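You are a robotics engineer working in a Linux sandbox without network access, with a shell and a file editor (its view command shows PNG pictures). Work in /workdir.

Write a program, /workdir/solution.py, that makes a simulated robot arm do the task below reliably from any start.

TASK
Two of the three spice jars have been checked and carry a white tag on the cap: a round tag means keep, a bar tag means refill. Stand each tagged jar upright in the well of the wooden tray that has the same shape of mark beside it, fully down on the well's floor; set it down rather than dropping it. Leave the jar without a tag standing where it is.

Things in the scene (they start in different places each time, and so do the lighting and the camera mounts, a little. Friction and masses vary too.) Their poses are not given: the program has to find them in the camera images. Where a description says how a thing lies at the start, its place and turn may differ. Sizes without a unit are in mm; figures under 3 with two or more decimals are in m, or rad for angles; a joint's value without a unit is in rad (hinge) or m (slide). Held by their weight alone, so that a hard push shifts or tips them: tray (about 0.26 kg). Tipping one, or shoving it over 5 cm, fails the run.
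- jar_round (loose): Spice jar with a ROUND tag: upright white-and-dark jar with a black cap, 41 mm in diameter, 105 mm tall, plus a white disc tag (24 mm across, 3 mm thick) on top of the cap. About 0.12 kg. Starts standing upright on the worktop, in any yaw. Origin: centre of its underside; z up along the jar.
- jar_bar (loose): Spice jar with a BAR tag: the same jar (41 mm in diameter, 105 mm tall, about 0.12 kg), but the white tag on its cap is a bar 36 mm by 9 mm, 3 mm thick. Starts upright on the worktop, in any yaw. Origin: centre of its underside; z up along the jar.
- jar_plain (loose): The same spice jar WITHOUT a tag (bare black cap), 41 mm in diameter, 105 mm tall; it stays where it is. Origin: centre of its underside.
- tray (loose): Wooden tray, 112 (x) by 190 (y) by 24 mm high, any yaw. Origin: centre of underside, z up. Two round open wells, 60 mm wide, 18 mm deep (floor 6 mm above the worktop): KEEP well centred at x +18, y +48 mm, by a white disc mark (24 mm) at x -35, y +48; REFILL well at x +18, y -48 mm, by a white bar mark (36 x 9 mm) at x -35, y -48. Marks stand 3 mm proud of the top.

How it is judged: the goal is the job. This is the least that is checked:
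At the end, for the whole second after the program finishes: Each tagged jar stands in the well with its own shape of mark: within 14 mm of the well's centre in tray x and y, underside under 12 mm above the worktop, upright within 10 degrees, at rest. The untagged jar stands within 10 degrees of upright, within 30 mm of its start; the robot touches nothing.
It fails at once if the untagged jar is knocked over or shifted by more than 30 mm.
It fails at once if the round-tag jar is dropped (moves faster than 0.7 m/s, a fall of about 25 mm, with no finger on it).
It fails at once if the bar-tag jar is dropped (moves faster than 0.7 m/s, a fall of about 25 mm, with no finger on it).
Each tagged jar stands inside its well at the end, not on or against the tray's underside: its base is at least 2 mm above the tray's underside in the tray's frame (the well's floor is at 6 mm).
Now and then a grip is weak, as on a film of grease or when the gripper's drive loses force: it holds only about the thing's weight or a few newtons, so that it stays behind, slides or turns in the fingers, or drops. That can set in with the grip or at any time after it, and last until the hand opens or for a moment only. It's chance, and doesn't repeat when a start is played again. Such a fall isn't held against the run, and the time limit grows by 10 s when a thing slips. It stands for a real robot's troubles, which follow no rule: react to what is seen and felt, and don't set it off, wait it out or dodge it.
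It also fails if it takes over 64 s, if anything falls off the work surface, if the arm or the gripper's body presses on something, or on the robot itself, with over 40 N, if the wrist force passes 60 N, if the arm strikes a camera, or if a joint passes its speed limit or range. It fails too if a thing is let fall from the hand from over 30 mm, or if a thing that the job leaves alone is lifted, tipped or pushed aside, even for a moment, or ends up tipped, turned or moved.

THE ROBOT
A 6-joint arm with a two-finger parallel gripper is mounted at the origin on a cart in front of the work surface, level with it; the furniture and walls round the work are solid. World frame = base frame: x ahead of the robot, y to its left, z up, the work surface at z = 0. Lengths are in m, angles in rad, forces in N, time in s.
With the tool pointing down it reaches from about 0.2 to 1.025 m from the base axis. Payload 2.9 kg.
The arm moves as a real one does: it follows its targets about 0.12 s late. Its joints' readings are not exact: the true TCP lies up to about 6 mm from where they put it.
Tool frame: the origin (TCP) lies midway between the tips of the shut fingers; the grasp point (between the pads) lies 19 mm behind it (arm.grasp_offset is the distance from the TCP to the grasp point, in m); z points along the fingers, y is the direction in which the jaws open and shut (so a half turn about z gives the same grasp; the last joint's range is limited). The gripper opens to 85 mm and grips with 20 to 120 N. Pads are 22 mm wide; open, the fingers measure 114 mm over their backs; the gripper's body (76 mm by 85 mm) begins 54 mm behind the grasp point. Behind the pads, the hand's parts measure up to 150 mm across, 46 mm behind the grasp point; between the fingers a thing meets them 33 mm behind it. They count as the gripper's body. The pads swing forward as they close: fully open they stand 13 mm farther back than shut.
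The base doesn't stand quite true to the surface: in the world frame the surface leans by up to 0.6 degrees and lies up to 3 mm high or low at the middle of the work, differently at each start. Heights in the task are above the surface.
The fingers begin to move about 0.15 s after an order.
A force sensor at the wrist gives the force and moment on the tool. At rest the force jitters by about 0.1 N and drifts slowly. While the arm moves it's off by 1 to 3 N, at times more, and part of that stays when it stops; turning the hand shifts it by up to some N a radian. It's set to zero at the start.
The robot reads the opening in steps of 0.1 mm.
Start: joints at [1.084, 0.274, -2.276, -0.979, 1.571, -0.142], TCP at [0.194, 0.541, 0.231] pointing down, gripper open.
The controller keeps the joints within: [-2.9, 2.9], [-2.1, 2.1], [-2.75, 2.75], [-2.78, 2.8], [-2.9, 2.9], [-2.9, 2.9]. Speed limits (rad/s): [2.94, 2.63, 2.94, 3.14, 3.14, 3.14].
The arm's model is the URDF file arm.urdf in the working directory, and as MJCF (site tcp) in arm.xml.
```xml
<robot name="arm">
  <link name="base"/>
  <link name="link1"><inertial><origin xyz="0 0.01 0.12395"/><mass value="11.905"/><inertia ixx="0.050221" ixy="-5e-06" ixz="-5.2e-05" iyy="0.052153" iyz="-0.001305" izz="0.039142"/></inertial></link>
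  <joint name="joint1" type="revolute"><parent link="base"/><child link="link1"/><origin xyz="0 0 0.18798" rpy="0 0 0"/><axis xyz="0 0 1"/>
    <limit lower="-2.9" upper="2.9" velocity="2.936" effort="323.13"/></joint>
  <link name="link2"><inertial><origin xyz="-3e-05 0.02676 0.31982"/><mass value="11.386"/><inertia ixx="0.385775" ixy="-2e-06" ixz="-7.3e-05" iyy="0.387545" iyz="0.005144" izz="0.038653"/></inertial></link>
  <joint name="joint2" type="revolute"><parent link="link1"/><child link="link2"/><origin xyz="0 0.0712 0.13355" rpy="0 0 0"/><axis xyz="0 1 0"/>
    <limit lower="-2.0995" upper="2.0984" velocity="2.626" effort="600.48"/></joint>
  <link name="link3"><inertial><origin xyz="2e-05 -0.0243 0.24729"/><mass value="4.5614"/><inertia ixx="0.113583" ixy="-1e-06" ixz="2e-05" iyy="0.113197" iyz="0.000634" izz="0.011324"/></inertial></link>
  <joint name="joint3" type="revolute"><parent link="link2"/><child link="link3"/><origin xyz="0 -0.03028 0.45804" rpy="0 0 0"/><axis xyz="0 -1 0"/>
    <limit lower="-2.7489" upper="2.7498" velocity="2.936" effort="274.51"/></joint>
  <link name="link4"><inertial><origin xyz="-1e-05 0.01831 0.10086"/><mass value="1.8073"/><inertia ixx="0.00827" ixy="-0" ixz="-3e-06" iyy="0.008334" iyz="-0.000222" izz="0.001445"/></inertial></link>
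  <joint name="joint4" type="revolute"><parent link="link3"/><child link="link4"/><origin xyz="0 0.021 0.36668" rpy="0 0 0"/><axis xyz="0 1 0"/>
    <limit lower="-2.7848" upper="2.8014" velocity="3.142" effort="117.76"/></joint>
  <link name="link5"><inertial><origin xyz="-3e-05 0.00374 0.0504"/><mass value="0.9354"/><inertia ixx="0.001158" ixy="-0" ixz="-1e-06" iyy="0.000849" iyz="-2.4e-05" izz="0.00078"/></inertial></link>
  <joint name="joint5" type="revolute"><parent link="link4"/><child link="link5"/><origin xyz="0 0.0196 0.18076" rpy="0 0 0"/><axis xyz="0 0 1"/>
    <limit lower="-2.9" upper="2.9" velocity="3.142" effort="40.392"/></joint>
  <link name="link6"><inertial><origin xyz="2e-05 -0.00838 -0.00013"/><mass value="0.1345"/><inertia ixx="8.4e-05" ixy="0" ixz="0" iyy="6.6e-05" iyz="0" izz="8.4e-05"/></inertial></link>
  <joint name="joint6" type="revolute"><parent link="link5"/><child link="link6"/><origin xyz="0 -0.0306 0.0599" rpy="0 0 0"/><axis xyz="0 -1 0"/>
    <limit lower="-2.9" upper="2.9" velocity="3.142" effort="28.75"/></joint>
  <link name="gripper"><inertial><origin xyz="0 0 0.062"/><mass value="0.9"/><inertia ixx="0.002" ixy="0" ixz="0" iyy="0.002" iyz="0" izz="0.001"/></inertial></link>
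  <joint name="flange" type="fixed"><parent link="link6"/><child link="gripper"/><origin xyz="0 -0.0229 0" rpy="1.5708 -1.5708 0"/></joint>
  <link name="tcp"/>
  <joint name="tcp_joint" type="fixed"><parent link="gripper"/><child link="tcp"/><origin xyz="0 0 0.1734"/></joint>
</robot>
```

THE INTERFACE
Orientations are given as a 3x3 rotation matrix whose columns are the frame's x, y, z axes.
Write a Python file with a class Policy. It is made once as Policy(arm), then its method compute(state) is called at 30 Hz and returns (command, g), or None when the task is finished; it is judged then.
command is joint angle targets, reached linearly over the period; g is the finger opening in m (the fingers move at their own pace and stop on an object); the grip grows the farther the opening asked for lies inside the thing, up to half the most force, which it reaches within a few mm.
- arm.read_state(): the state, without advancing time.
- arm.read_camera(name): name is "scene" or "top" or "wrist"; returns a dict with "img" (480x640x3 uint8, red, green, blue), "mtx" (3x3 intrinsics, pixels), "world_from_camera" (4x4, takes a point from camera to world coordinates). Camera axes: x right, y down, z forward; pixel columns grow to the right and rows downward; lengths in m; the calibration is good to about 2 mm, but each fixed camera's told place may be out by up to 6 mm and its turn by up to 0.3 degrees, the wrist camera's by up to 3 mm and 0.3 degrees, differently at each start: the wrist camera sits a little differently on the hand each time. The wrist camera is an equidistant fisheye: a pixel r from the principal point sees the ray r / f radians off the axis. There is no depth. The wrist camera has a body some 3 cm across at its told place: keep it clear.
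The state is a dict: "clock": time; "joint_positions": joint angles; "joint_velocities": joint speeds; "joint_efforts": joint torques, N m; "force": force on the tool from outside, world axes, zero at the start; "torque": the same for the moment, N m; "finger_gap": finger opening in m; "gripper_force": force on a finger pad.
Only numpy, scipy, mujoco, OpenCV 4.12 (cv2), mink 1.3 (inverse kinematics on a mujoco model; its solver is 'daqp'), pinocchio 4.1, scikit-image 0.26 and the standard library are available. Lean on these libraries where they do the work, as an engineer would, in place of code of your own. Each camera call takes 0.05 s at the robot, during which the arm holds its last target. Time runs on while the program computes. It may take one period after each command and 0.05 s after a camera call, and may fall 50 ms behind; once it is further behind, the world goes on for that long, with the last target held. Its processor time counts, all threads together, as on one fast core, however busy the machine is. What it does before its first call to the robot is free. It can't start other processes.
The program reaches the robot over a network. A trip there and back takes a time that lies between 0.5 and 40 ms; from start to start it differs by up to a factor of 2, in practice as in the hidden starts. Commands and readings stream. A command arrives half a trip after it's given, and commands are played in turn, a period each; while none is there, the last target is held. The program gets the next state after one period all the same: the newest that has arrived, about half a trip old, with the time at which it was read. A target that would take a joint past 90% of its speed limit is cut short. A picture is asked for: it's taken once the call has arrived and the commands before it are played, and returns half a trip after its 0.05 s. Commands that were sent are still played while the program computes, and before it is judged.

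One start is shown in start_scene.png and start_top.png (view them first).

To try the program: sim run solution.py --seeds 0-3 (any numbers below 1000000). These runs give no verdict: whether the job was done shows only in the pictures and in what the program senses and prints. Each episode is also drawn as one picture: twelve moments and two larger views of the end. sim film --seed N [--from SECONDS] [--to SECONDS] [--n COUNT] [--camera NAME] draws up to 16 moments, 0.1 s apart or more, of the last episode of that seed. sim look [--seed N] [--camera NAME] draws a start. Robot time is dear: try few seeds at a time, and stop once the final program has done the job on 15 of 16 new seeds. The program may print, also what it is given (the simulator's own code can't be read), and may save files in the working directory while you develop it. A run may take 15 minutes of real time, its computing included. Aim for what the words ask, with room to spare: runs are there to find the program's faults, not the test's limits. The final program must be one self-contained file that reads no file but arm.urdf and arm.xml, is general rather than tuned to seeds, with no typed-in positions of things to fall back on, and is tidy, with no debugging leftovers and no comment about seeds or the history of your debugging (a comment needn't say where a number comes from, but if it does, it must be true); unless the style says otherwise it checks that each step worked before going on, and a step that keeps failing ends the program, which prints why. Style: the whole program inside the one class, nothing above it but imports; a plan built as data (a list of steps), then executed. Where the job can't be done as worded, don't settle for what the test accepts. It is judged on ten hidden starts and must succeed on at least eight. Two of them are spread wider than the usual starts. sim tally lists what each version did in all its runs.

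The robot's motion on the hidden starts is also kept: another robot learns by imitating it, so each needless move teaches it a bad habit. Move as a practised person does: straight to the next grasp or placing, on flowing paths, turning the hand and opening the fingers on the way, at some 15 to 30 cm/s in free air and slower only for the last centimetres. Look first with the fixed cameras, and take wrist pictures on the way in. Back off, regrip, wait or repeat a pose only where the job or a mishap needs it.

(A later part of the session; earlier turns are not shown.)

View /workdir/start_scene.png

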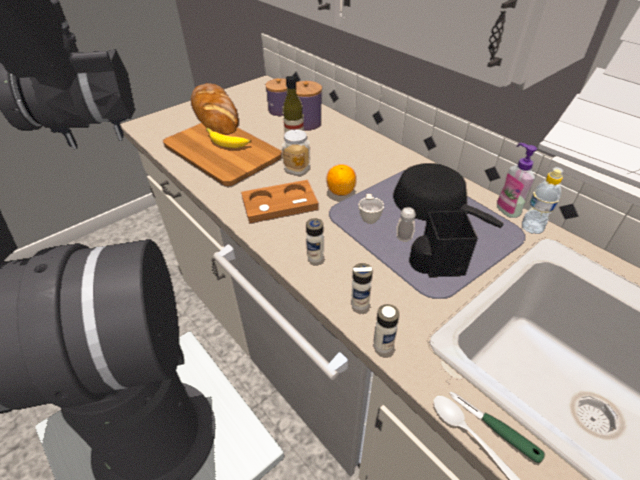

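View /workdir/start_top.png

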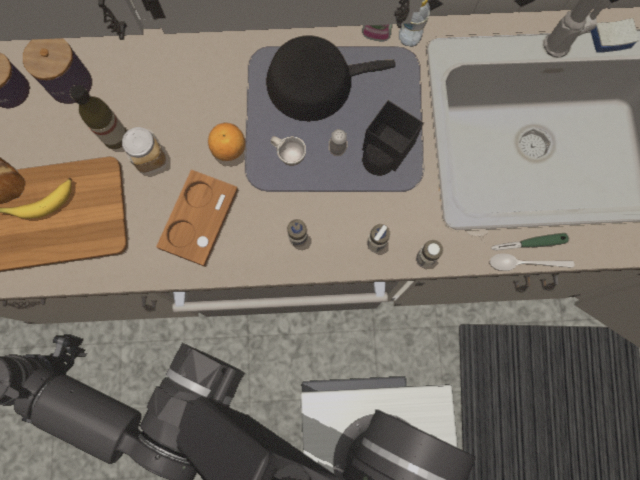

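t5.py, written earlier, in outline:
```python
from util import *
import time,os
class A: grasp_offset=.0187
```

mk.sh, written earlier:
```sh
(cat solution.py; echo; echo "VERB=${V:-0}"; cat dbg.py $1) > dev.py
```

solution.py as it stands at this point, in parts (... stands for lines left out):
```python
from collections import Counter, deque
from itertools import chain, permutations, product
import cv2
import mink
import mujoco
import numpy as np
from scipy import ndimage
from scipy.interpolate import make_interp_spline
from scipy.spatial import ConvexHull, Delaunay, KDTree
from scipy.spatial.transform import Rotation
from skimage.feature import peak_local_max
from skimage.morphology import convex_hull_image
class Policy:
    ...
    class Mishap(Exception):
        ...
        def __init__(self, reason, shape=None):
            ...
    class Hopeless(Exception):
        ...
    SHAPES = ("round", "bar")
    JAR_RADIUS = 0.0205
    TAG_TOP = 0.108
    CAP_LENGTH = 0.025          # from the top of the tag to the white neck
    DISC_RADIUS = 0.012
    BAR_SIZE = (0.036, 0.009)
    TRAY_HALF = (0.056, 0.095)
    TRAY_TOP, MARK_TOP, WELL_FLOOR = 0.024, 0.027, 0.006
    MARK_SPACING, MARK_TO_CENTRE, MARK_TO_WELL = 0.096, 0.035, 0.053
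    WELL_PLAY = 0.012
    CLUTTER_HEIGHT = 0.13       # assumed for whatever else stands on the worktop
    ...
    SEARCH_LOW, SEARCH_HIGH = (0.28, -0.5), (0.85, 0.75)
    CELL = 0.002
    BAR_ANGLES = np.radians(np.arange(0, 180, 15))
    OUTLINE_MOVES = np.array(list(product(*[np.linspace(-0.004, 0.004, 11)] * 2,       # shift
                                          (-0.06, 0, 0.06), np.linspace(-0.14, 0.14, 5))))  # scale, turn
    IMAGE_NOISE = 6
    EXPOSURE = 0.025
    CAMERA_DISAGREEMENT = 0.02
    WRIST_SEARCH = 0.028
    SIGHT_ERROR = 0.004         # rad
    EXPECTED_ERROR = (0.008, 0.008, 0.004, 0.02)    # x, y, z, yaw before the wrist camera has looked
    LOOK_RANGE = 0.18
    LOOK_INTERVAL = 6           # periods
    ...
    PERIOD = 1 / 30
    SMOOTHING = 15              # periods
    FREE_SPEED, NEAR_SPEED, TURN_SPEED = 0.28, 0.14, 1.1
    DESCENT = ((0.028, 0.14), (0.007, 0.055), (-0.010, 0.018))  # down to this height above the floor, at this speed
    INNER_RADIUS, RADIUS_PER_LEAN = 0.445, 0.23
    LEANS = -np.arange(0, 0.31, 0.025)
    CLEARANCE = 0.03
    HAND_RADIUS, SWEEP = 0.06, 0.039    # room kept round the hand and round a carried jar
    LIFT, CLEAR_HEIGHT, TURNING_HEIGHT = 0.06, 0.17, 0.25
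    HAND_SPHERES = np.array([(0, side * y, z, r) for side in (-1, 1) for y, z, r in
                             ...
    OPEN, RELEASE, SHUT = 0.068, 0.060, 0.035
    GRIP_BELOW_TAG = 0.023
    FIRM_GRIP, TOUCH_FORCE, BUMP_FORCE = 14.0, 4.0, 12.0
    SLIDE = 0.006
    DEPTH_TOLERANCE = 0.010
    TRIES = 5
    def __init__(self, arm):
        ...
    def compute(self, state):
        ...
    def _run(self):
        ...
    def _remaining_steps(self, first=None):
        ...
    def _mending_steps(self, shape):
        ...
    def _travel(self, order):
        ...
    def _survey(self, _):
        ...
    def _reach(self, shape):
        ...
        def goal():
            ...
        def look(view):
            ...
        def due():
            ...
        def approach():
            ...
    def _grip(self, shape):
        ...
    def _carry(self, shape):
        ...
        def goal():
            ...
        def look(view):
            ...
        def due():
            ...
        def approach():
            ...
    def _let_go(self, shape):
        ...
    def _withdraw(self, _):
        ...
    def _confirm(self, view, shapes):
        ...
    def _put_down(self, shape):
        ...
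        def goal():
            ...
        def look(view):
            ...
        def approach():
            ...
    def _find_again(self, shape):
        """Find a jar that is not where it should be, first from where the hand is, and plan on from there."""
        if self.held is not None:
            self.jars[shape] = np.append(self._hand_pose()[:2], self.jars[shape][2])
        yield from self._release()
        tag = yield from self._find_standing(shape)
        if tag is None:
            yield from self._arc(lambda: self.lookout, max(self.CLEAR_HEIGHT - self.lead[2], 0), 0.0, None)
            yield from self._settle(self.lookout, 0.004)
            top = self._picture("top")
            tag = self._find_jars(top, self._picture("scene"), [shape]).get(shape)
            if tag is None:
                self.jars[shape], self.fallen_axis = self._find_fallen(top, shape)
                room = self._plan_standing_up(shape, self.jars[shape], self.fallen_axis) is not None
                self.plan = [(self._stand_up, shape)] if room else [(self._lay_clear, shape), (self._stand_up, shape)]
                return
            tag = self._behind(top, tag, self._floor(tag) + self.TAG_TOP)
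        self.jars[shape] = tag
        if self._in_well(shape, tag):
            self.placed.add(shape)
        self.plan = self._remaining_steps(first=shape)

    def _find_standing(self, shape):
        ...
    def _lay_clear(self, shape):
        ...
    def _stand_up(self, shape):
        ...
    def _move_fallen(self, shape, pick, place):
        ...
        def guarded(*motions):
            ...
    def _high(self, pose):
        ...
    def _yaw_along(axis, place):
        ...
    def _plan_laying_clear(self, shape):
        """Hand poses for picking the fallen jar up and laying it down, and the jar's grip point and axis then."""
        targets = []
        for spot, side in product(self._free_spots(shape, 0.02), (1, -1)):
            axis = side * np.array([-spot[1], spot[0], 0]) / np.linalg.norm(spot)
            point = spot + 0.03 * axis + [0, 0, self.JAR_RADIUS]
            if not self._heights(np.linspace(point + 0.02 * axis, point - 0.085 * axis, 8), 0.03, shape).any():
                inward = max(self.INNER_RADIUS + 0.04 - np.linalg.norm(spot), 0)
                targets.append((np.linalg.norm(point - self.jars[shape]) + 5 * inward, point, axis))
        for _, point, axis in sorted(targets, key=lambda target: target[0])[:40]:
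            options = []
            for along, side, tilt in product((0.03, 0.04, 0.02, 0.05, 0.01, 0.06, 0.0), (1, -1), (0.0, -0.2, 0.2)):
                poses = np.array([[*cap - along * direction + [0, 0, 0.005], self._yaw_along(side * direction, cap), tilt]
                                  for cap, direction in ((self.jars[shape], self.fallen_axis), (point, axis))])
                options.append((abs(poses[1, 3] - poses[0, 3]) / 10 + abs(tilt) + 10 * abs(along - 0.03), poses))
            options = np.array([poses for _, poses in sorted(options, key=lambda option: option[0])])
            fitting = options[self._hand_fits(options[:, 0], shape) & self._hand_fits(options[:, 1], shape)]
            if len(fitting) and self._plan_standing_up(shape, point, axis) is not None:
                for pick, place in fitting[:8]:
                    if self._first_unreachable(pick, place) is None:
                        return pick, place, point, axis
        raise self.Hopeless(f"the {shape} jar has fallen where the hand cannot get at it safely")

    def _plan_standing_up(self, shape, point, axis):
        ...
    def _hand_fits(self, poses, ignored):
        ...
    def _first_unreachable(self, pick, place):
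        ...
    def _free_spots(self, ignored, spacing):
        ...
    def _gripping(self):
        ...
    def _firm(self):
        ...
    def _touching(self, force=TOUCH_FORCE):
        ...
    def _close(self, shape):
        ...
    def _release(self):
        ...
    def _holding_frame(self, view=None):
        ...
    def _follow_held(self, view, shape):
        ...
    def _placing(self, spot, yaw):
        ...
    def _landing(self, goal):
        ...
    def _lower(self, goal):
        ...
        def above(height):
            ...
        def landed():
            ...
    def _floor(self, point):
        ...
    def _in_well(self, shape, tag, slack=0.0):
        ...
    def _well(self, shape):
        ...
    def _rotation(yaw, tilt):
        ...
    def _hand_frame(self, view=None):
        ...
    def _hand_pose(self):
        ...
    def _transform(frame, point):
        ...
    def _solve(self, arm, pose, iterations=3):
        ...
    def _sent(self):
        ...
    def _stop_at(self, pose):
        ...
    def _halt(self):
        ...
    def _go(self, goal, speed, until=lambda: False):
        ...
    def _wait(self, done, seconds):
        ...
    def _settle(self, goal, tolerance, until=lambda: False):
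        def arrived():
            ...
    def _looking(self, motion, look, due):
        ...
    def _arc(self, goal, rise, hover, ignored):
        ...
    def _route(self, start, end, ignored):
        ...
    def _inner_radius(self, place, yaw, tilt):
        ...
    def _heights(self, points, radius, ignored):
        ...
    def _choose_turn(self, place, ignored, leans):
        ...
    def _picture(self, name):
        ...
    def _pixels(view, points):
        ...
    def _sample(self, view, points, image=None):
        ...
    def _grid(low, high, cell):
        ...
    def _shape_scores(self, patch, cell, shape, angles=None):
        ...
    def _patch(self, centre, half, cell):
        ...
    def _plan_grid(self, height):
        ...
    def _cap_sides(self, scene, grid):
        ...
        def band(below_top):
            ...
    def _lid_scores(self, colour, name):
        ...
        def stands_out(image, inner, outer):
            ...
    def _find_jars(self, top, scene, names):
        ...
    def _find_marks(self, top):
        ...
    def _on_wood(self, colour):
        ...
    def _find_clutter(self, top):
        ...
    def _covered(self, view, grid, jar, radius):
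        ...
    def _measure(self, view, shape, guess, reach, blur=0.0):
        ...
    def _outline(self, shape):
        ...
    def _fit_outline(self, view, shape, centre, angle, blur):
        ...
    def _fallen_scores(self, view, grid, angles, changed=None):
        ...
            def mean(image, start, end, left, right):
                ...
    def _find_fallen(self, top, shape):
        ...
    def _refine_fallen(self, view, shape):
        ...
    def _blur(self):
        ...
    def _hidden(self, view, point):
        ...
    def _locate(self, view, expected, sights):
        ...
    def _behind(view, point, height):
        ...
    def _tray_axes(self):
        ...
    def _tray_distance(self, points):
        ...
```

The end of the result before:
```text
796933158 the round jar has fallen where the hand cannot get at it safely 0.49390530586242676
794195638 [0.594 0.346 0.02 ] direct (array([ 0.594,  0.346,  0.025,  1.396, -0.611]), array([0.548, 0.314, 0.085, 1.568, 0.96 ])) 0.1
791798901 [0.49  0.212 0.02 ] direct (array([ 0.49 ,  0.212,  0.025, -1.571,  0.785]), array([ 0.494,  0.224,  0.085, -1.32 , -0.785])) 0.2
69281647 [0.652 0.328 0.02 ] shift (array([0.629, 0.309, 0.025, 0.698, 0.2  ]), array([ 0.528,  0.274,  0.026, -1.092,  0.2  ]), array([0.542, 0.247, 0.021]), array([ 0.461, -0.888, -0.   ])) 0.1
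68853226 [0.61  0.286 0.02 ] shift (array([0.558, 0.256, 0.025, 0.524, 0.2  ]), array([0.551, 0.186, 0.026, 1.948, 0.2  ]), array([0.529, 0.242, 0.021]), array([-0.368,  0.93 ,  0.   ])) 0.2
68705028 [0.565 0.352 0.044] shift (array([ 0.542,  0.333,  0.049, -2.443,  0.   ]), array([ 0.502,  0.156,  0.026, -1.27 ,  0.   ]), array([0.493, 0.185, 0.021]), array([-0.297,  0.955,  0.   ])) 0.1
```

```bash
cd /workdir; sed -i 's/max(self.CLEAR_HEIGHT - self.lead\[2\], 0), 0.0, None)/self.TURNING_HEIGHT - self.lead[2], 0.0, None)/' solution.py; sh mk.sh drop.py; sim run dev.py --seeds 8,9,22,25 | grep -v -E 'printed'
```

```text
seed 8: ran (32.44 s, 2.12 s of it while the program computed)
  peaks (forces smoothed over 0.04 s; joint_speed as a share of its limit): {'wrist_N': 22.88, 'joint_speed': 0.49}
    log 256113750
    DROP 4.8083 [496.  104.3 157.5 706.3   6.9]
    5.0 s: the grip on the bar jar gave way; trying again.
      4.97 WEAK 3.8 [505.9 151.6 156.8 774.4   7.1]
      8.6 fallen [568.  314.   20.5] [50.  86.6  0. ] [ 568.   314.    25.5 1047.2 -610.9] [ 548.   314.    85.  1567.5  959.9]
      refine [-1.6 -2.8] 1.3731267
      18.83 down True [0.1 0.  1.1] held None lean -0.00 gf 58.9
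      23.76 down True [ 0.   0.3 -2.1] held [ -0.2  -0.3 -21.2] lean -0.00 gf 62.1
      23.96 well bar [2.6 4.4] 0.0
      28.85 well bar None 0.0
      29.14 well bar [0.8 1.2] 0.0
      30.18 down True [ 0.2 -0.1  2.3] held [ -0.2   0.2 -21.2] lean -0.00 gf 62.1
      30.38 well round [ 1.2 -0.2] 0.0
      31.09 well round [ 1.5 -0.8] 0.0
    Both tagged jars stand in their wells.
seed 9: ran (12.17 s, 1.95 s of it while the program computed)
  peaks (forces smoothed over 0.04 s; joint_speed as a share of its limit): {'wrist_N': 15.22, 'joint_speed': 0.4}
    log 256300892
    DROP 5.325 [484.5  78.4 153.  105.1  -4.6]
    5.5 s: the grip on the bar jar gave way; trying again.
      5.49 WEAK 3.5 [495.9 125.5 157.  181.2   2.7]
    Giving up: the bar jar has fallen where the hand cannot get at it safely.
seed 22: ran (11.2 s, 1.27 s of it while the program computed)
  peaks (forces smoothed over 0.04 s; joint_speed as a share of its limit): {'wrist_N': 19.65, 'joint_speed': 0.37}
    log 256408550
      4.52 WEAK 39.5 [520.4 -25.8  83.3 -50.3  -4.6]
    DROP 5.2167 [533.7  68.6 218.3 101.5   3.4]
    5.4 s: the grip on the bar jar gave way; trying again.
    Giving up: the bar jar has fallen where the hand cannot get at it safely.
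seed 25: ran (17.22 s, 0.33 s of it while the program computed)
  peaks (forces smoothed over 0.04 s; joint_speed as a share of its limit): {'wrist_N': 28.05, 'joint_speed': 0.46}
    log 256508292
    DROP 4.375 [502.9 152.2 142.4 290.    4.9]
    4.6 s: the grip on the bar jar gave way; trying again.
      4.56 WEAK 0.0 [501.9 204.6 146.  382.1   7.4]
      5.28 well bar [ 18.3 -65.2] 0.0
      8.20 down True [ 0.6 -0.4  6.3] held [ -1.7  -0.4 -20.6] lean -0.00 gf 63.7
      8.40 well bar [-1.1 -1.6] 0.0
      13.28 well bar [-1.8 -1. ] 0.0
      14.92 down True [ 0.2  0.2 -1. ] held [ -0.9  -0.6 -20.8] lean -0.00 gf 62.5
      15.12 well round [2.7 0.9] 0.0
      15.87 well round [2.1 0.9] 0.0
    Both tagged jars stand in their wells.
seed 8 drawn, picture: /workdir/pics/film_58_8.png
seed 9 drawn, picture: /workdir/pics/film_58_9.png
seed 22 drawn, picture: /workdir/pics/film_58_22.png
seed 25 drawn, picture: /workdir/pics/film_58_25.png
4 run
```

```bash
cd /workdir; cat > t7.py <<'E'
from t5 import *
R=[]
for k in (256300892,256408550):
    log,V=rd(k);p=mk(V,log[0]['joint_positions']);top=[v for v in V if v['name']=='top'][-1];sh='bar'
    p.jars[sh],p.fallen_axis=p._find_fallen(top,sh);print(p.jars,p.fallen_axis,len(p._free_spots(sh,.02)))
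    im=top['img'].copy()
    for u in p._pixels(top,p._free_spots(sh,.02)).round().astype(int):cv2.circle(im,u,0,(0,255,0))
    u=p._pixels(top,[p.jars[sh],p.jars[sh]-.085*p.fallen_axis]).round().astype(int);cv2.line(im,u[0],u[1],(255,0,0))
    R.append(cv2.resize(im[80:330,100:480],(950,625),interpolation=cv2.INTER_CUBIC))
cv2.imwrite('pics/c.png',np.hstack(R)[...,::-1])
E
python t7.py
```

View /workdir/pics/c.png

View /workdir/pics/film_58_8.png

```text
{'round': array([ 0.534, -0.116,  0.108]), 'bar': array([0.558, 0.314, 0.02 ]), 'plain': array([0.434, 0.132, 0.108])} [0.94  0.342 0.   ] 67
{'round': array([0.44 , 0.062, 0.108]), 'bar': array([0.638, 0.308, 0.02 ]), 'plain': array([0.492, 0.104, 0.108])} [-0.5   -0.866  0.   ] 27
```

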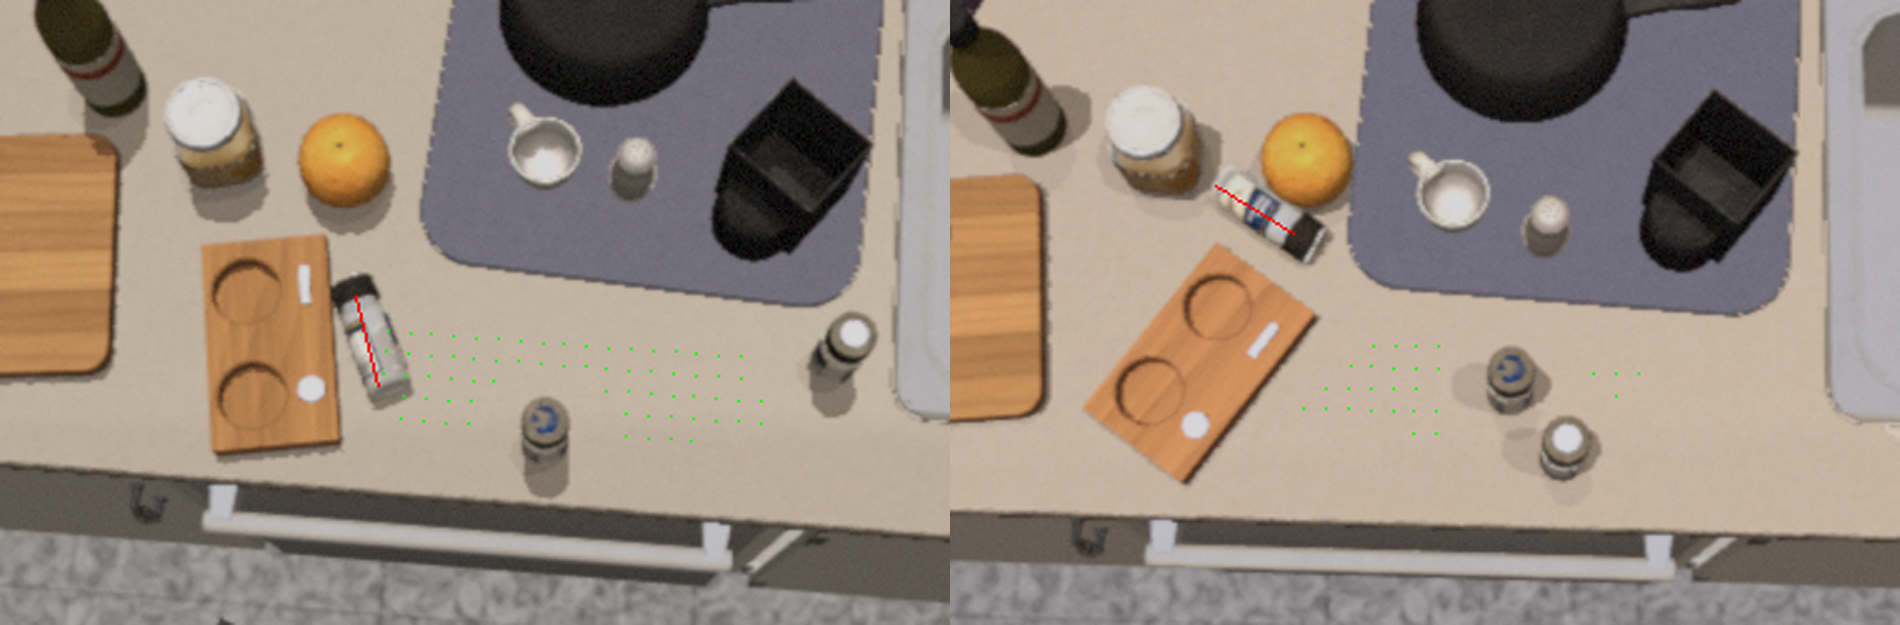

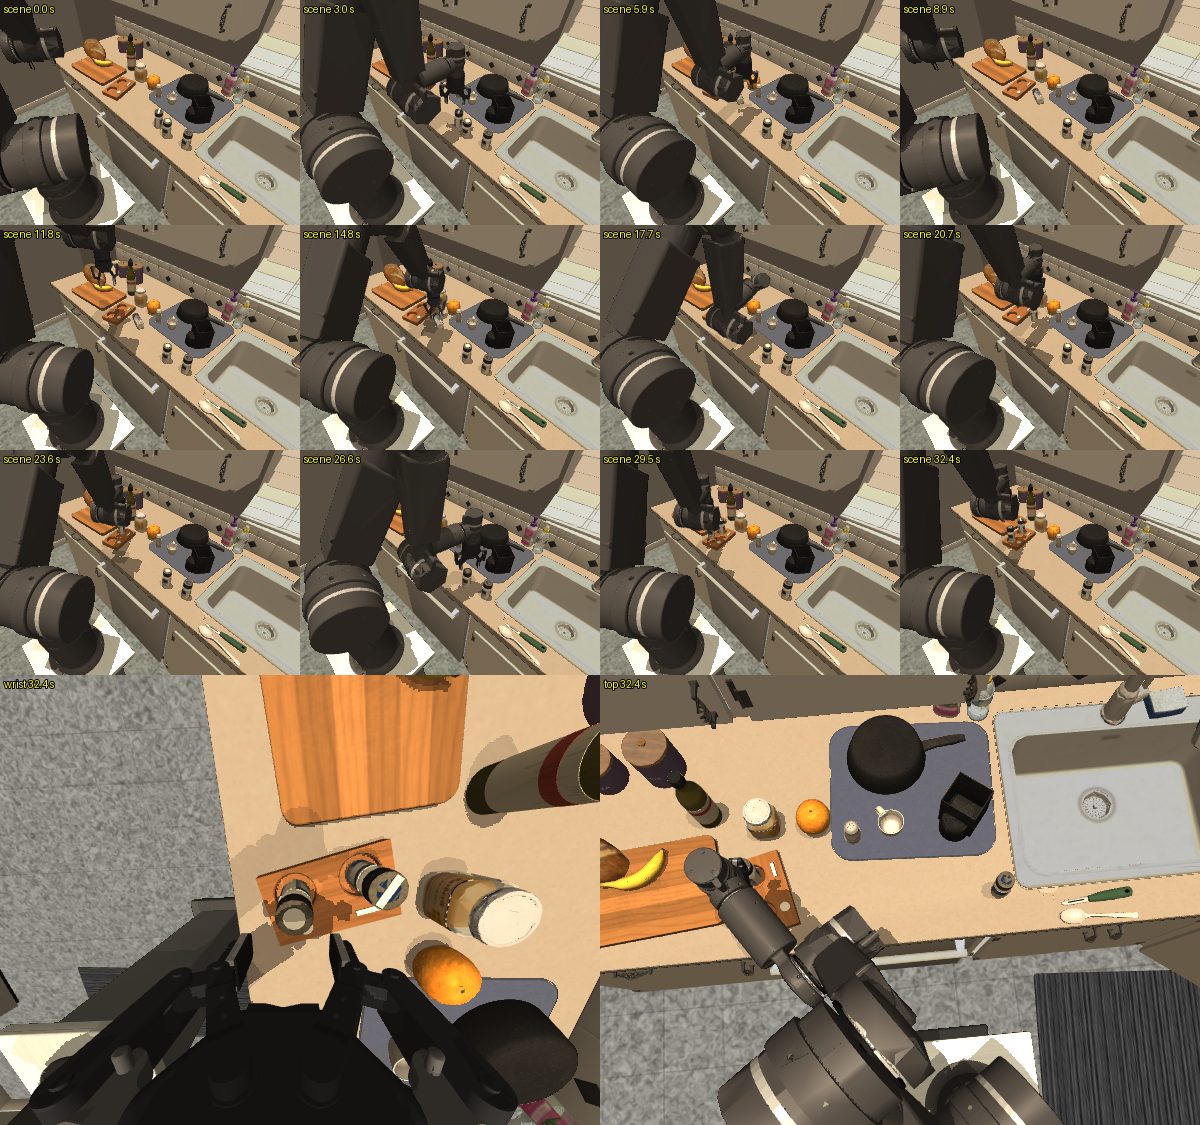

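```bash
cd /workdir; sed -i '/self\.dbg = /d; /self\.sc = /d; /self\.fs = /d; s/0.01, 0.06, 0.0), (1, -1)/0.01, 0.06, 0.0, 0.07), (1, -1)/' solution.py; sed -i 's/,s\.fs)/)/' dbg.py; cat -n solution.py | sed -n 1,330p
```

```bash
cd /workdir; cat -n solution.py | sed -n 330,660p
```

```bash
cd /workdir; cat -n solution.py | sed -n '660,$p'
```

```text
     1	from collections import Counter, deque
     2	from itertools import chain, permutations, product
     3	
     4	import cv2
     5	import mink
     6	import mujoco
     7	import numpy as np
     8	from scipy import ndimage
     9	from scipy.interpolate import make_interp_spline
    10	from scipy.spatial import ConvexHull, Delaunay, KDTree
    11	from scipy.spatial.transform import Rotation
    12	from skimage.feature import peak_local_max
    13	from skimage.morphology import convex_hull_image
    14	
    15	
    16	class Policy:
    17	    """Stands the two tagged spice jars in the tray's wells that carry the same marks.
    18	
    19	    The fixed cameras give the layout, from which a list of steps is built. Wrist pictures taken on the
    20	    way in correct each grasp and each placing, and touch finds the floor of the well.
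    21	
    22	    A hand pose is (x, y, z, yaw, tilt) of the grasp point. Yaw is the heading of the camera's side of
    23	    the hand; tilt swings the fingertips from straight down towards that heading. A lead pose runs along
    24	    straight lines and the arm is sent its moving average, which rounds the corners and eases the ends.
    25	    """
    26	
    27	    class Mishap(Exception):
    28	        """A step did not work. It may name the jar concerned, if that is not the step's own."""
    29	
    30	        def __init__(self, reason, shape=None):
    31	            super().__init__(reason)
    32	            self.shape = shape
    33	
    34	    class Hopeless(Exception):
    35	        """Trying again cannot help."""
    36	
    37	    # The things
    38	    SHAPES = ("round", "bar")
    39	    JAR_RADIUS = 0.0205
    40	    TAG_TOP = 0.108
    41	    CAP_LENGTH = 0.025          # from the top of the tag to the white neck
    42	    DISC_RADIUS = 0.012
    43	    BAR_SIZE = (0.036, 0.009)
    44	    TRAY_HALF = (0.056, 0.095)
    45	    TRAY_TOP, MARK_TOP, WELL_FLOOR = 0.024, 0.027, 0.006
    46	    MARK_SPACING, MARK_TO_CENTRE, MARK_TO_WELL = 0.096, 0.035, 0.053
    47	    WELL_PLAY = 0.012
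    48	    CLUTTER_HEIGHT = 0.13       # assumed for whatever else stands on the worktop
    49	
    50	    # Seeing
    51	    SEARCH_LOW, SEARCH_HIGH = (0.28, -0.5), (0.85, 0.75)
    52	    CELL = 0.002
    53	    BAR_ANGLES = np.radians(np.arange(0, 180, 15))
    54	    OUTLINE_MOVES = np.array(list(product(*[np.linspace(-0.004, 0.004, 11)] * 2,       # shift
    55	                                          (-0.06, 0, 0.06), np.linspace(-0.14, 0.14, 5))))  # scale, turn
    56	    IMAGE_NOISE = 6
    57	    EXPOSURE = 0.025
    58	    CAMERA_DISAGREEMENT = 0.02
    59	    WRIST_SEARCH = 0.028
    60	    SIGHT_ERROR = 0.004         # rad
    61	    EXPECTED_ERROR = (0.008, 0.008, 0.004, 0.02)    # x, y, z, yaw before the wrist camera has looked
    62	    LOOK_RANGE = 0.18
    63	    LOOK_INTERVAL = 6           # periods
    64	
    65	    # Moving
    66	    PERIOD = 1 / 30
    67	    SMOOTHING = 15              # periods
    68	    FREE_SPEED, NEAR_SPEED, TURN_SPEED = 0.28, 0.14, 1.1
    69	    DESCENT = ((0.028, 0.14), (0.007, 0.055), (-0.010, 0.018))  # down to this height above the floor, at this speed
    70	    INNER_RADIUS, RADIUS_PER_LEAN = 0.445, 0.23
    71	    LEANS = -np.arange(0, 0.31, 0.025)
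    72	    CLEARANCE = 0.03
    73	    HAND_RADIUS, SWEEP = 0.06, 0.039    # room kept round the hand and round a carried jar
    74	    LIFT, CLEAR_HEIGHT, TURNING_HEIGHT = 0.06, 0.17, 0.25
    75	    HAND_SPHERES = np.array([(0, side * y, z, r) for side in (-1, 1) for y, z, r in
    76	                             ((0.037, 0.004, 0.012), (0.042, -0.018, 0.014), (0.05, -0.046, 0.02))]
    77	                            + [(0, 0, -0.09, 0.048), (0, 0, -0.15, 0.048), (0.05, 0, -0.135, 0.028),
    78	                               (0.08, 0.007, -0.123, 0.025), (0, 0, -0.25, 0.05), (0, 0, -0.208, 0.055)])
    79	
    80	    # Gripping and feeling
    81	    OPEN, RELEASE, SHUT = 0.068, 0.060, 0.035
    82	    GRIP_BELOW_TAG = 0.023
    83	    FIRM_GRIP, TOUCH_FORCE, BUMP_FORCE = 14.0, 4.0, 12.0
    84	    SLIDE = 0.006
    85	    DEPTH_TOLERANCE = 0.010
    86	    TRIES = 5
    87	
    88	    def __init__(self, arm):
    89	        cv2.setNumThreads(1)
    90	        self.arm = arm
    91	        self.model = mujoco.MjModel.from_xml_path("arm.xml")
    92	        self.solved = mink.Configuration(self.model)
    93	        self.measured = mink.Configuration(self.model)
    94	        self.task = mink.FrameTask("tcp", "site", position_cost=1.0, orientation_cost=0.5)
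    95	        self.limits = [mink.ConfigurationLimit(self.model)]
    96	        self.weights = np.hanning(self.SMOOTHING + 2)[1:-1]
    97	        self.weights /= self.weights.sum()
    98	        self.loads = deque(maxlen=10)
    99	        self.opening = self.OPEN
   100	        self.jars, self.marks = {}, {}
   101	        self.placed, self.confirmed = set(), set()
   102	        self.held, self.lean = None, 0.0
   103	        self.script = self._run()
   104	
   105	    def compute(self, state):
   106	        self.state = state
   107	        self.measured.update(state["joint_positions"])
   108	        self.loads.append(state["force"][2])
   109	        if next(self.script, "finished") == "finished":
   110	            return None
   111	        self.trail.append(self.lead.copy())
   112	        return self._solve(self.solved, self._sent()), self.opening
   113	
   114	    # ------------------------------------------------------------------ the plan
   115	
   116	    def _run(self):
   117	        """Execute the plan. After a mishap the plan is built anew, beginning with the steps that mend it."""
   118	        self.solved.update(self.state["joint_positions"])
   119	        self.lookout = self._hand_pose()
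   120	        self._stop_at(self.lookout)
   121	        self.plan = [(self._survey, None)]
   122	        mishaps = Counter()
   123	        while self.plan:
   124	            action, shape = self.plan.pop(0)
   125	            try:
   126	                yield from action(shape)
   127	            except self.Hopeless as reason:
   128	                print(f"Giving up: {reason}.")
   129	                return
   130	            except self.Mishap as mishap:
   131	                self._halt()
   132	                shape = mishap.shape or shape
   133	                mishaps[shape] += 1
   134	                if mishaps[shape] >= self.TRIES:
   135	                    print(f"Giving up after {self.TRIES} failed tries: {mishap}.")
   136	                    return
   137	                print(f"{self.state['clock']:.1f} s: {mishap}; trying again.")
   138	                self.plan = self._mending_steps(shape)
   139	        print("Both tagged jars stand in their wells.")
   140	
   141	    def _remaining_steps(self, first=None):
   142	        """Steps for the jars that are not in their wells yet, in the order that takes least travel."""
   143	        waiting = [shape for shape in self.SHAPES if shape not in self.placed]
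   144	        order = min(permutations(waiting), key=lambda order: (order[:1] != (first,), self._travel(order)))
   145	        steps = [(action, shape) for shape in order for action in (self._reach, self._grip, self._carry, self._let_go)]
   146	        return steps + [(self._withdraw, None)]
   147	
   148	    def _mending_steps(self, shape):
   149	        if shape is None:
   150	            return [(self._survey, None)]
   151	        self.placed.discard(shape)
   152	        self.confirmed.clear()
   153	        if self.held is not None and self._gripping():
   154	            return [(self._put_down, shape), (self._find_again, shape)]
   155	        return [(self._find_again, shape)]
   156	
   157	    def _travel(self, order):
   158	        """Rough length of the hand's path for an order, with the climb over each jar that is in the way."""
   159	        jars, here, length = dict(self.jars), self.lead[:2], 0.0
   160	        for shape in order:
   161	            jar, well = jars.pop(shape)[:2], self._well(shape)[:2]
   162	            way = KDTree(np.linspace(jar, well, 50))
   163	            blocked = any(way.query(other[:2])[0] < self.JAR_RADIUS + self.SWEEP for other in jars.values())
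   164	            length += np.linalg.norm(jar - here) + np.linalg.norm(well - jar) + blocked * self.TAG_TOP
   165	            jars[shape] = here = well
   166	        return length
   167	
   168	    # ------------------------------------------------------------------ the steps
   169	
   170	    def _survey(self, _):
   171	        top, scene = self._picture("top"), self._picture("scene")
   172	        self.camera_from_hand = np.linalg.inv(self._picture("wrist")["world_from_camera"]) @ self._hand_frame()
   173	        self.marks = self._find_marks(top)
   174	        self.jars = self._find_jars(top, scene, (*self.SHAPES, "plain"))
   175	        for name in {*self.SHAPES, "plain"} - set(self.jars):
   176	            raise self.Mishap(f"the fixed cameras did not find the {name} jar")
   177	        self.clutter = KDTree(self._find_clutter(top))
   178	        self.worktop = Delaunay([point[:2] for point in (*self.jars.values(), *map(self._well, self.SHAPES))])
   179	        self.first_top = top
   180	        self.plan = self._remaining_steps()
   181	        yield
   182	
   183	    def _reach(self, shape):
   184	        """Bring the open fingers round the jar's cap."""
   185	        self.opening = self.OPEN
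   186	        sights, expected = [], {shape: self.jars[shape]}
   187	        astride = np.linalg.norm((self.lead[:3] - self.jars[shape])[:2]) < 0.008 and self.lead[2] < self.CLEAR_HEIGHT
   188	        yaw, self.lean = self.lead[3:] if astride else self._choose_turn(self.jars[shape], shape, self.LEANS)
   189	
   190	        def goal():
   191	            return np.array([*self.jars[shape][:2], self.jars[shape][2] - self.GRIP_BELOW_TAG, yaw, self.lean])
   192	
   193	        def look(view):
   194	            self.jars.update(self._locate(view, expected, sights))
   195	
   196	        def due():
   197	            gap = self._hand_pose() - goal()
   198	            return np.linalg.norm(gap[:2]) < self.LOOK_RANGE and (gap[2] > 0.02 or not sights)
   199	
   200	        def approach():
   201	            if not astride:
   202	                hover = self.GRIP_BELOW_TAG + self.arm.grasp_offset + 0.022
   203	                yield from self._arc(goal, max(goal()[2] + hover - self.lead[2], 0), hover, shape)
   204	                if not (yield from self._wait(lambda: sights, 1.2)):
   205	                    raise self.Mishap(f"the wrist camera did not see the {shape} tag")
   206	            yield from self._go(goal, self.NEAR_SPEED)
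   207	            if not (yield from self._settle(goal, 0.004)):
   208	                raise self.Mishap(f"the hand did not get to the {shape} jar")
   209	
   210	        for _ in self._looking(approach(), look, due):
   211	            yield
   212	            if self._touching(self.BUMP_FORCE):
   213	                raise self.Mishap(f"the hand bumped into something on the way to the {shape} jar")
   214	
   215	    def _grip(self, shape):
   216	        yield from self._close(shape)
   217	        self.held = self._transform(np.linalg.inv(self._holding_frame()), self.jars[shape]) * [1, 0, 1]
   218	        self.unseen = 0
   219	
   220	    def _carry(self, shape):
   221	        """Take the jar into its well until its base is felt to meet the floor."""
   222	        sights, expected = [], dict(self.marks)
   223	        yaw, _ = self._choose_turn(self._well(shape), shape, [self.lean])
   224	        gripped, start = self.held[2], self._hand_pose()
   225	
   226	        def goal():
   227	            return self._placing(self._well(shape), yaw)
   228	
   229	        def look(view):
   230	            self._follow_held(view, shape)
   231	            if abs(self.held[2] - gripped) > self.SLIDE or self.unseen > 3:
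   232	                raise self.Mishap(f"the {shape} jar slid in the fingers")
   233	            if np.linalg.norm((self._hand_pose() - goal())[:2]) < self.LOOK_RANGE:
   234	                self.marks = self._locate(view, expected, sights)
   235	                self._confirm(view, self.placed - self.confirmed)
   236	
   237	        def due():
   238	            return np.linalg.norm((self._hand_pose() - start)[:3]) > 0.008 and not self._landing(goal)
   239	
   240	        def approach():
   241	            yield from self._arc(goal, self.LIFT, self.MARK_TOP - self.WELL_FLOOR + 0.02, shape)
   242	            if not (yield from self._wait(lambda: sights, 1.2)):
   243	                raise self.Mishap("the wrist camera did not see the tray's marks")
   244	            yield from self._lower(goal)
   245	
   246	        for _ in self._looking(approach(), look, due):
   247	            yield
   248	            if not self._gripping() or not (self._firm() or self._landing(goal)):
   249	                raise self.Mishap(f"the grip on the {shape} jar gave way")
   250	        if self._hand_pose()[2] > goal()[2] + self.DEPTH_TOLERANCE:
   251	            raise self.Mishap(f"the {shape} jar met something above the floor of its well")
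   252	
   253	    def _let_go(self, shape):
   254	        """Open the fingers. A tag that cannot be made out now is looked for again before the job ends."""
   255	        yield from self._release()
   256	        self.jars[shape] = self._well(shape) + [0, 0, self.TAG_TOP]
   257	        seen = self._measure(self._picture("wrist"), shape, self.jars[shape], self.WRIST_SEARCH)
   258	        if seen is not None and not self._in_well(shape, seen):
   259	            raise self.Mishap(f"the {shape} jar is not standing in its well")
   260	        self.placed.add(shape)
   261	
   262	    def _withdraw(self, _):
   263	        """Lift the hand clear and see that both jars still stand in their wells."""
   264	        clear = np.array([*self.lead[:2], max(self.lead[2], self.CLEAR_HEIGHT), *self.lead[3:]])
   265	        yield from self._go(clear, self.FREE_SPEED)
   266	        yield from self._settle(clear, 0.01)
   267	        for camera in ("wrist", "top", "scene"):
   268	            if self.placed - self.confirmed:
   269	                self._confirm(self._picture(camera), self.placed - self.confirmed)
   270	        for shape in self.placed - self.confirmed:
   271	            raise self.Mishap(f"the {shape} jar is not seen in its well", shape)
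   272	
   273	    def _confirm(self, view, shapes):
   274	        slack = 0.0 if view["name"] == "wrist" else self.CAMERA_DISAGREEMENT
   275	        for shape in shapes:
   276	            if self._in_well(shape, self._measure(view, shape, self.jars[shape], self.WRIST_SEARCH, self._blur()), slack):
   277	                self.confirmed.add(shape)
   278	
   279	    # ------------------------------------------------------------------ steps after a mishap
   280	
   281	    def _put_down(self, shape):
   282	        """Stand a badly held jar on the nearest free place, or in its well if it is nearly there."""
   283	        here, blocked = self._sent()[:2], self._touching()
   284	        spots = np.vstack([self._free_spots(shape, 0.005), self.jars[shape] - [0, 0, self.TAG_TOP]])
   285	        spots[:, 2] = spots[-1, 2] if self._tray_distance(spots[-1]) > 0 else 0.0
   286	        distances = np.linalg.norm(spots[:, :2] - here, axis=1)
   287	        spot = spots[-1] if distances[-1] < 0.012 else spots[distances.argmin()]
   288	        if not blocked and np.linalg.norm(self._well(shape)[:2] - here) < distances.min() + 0.03:
   289	            spot = self._well(shape)
   290	        beside = np.linalg.norm(spot[:2] - here) > 0.012
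   291	        yaw = self._choose_turn(spot, shape, [self.lean])[0] if beside else self.lead[3]
   292	
   293	        def goal():
   294	            return self._placing(spot, yaw)
   295	
   296	        def look(view):
   297	            self._follow_held(view, shape)
   298	
   299	        def approach():
   300	            if beside:
   301	                yield from self._arc(goal, 0.0, 0.02, shape)
   302	            yield from self._lower(goal)
   303	
   304	        look(self._picture("wrist"))
   305	        for _ in self._looking(approach(), look, lambda: not self._landing(goal)):
   306	            yield
   307	            if not self._gripping():
   308	                self._halt()
   309	                break
   310	        self.jars[shape] = np.append(self._hand_pose()[:2], spot[2] + self.TAG_TOP)
   311	        yield from self._release()
   312	
   313	    def _find_again(self, shape):
   314	        """Find a jar that is not where it should be, first from where the hand is, and plan on from there."""
   315	        if self.held is not None:
   316	            self.jars[shape] = np.append(self._hand_pose()[:2], self.jars[shape][2])
   317	        yield from self._release()
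   318	        tag = yield from self._find_standing(shape)
   319	        if tag is None:
   320	            yield from self._arc(lambda: self.lookout, self.TURNING_HEIGHT - self.lead[2], 0.0, None)
   321	            yield from self._settle(self.lookout, 0.004)
   322	            top = self._picture("top")
   323	            tag = self._find_jars(top, self._picture("scene"), [shape]).get(shape)
   324	            if tag is None:
   325	                self.jars[shape], self.fallen_axis = self._find_fallen(top, shape)
   326	                room = self._plan_standing_up(shape, self.jars[shape], self.fallen_axis) is not None
   327	                self.plan = [(self._stand_up, shape)] if room else [(self._lay_clear, shape), (self._stand_up, shape)]
   328	                return
   329	            tag = self._behind(top, tag, self._floor(tag) + self.TAG_TOP)
   330	        self.jars[shape] = tag
```

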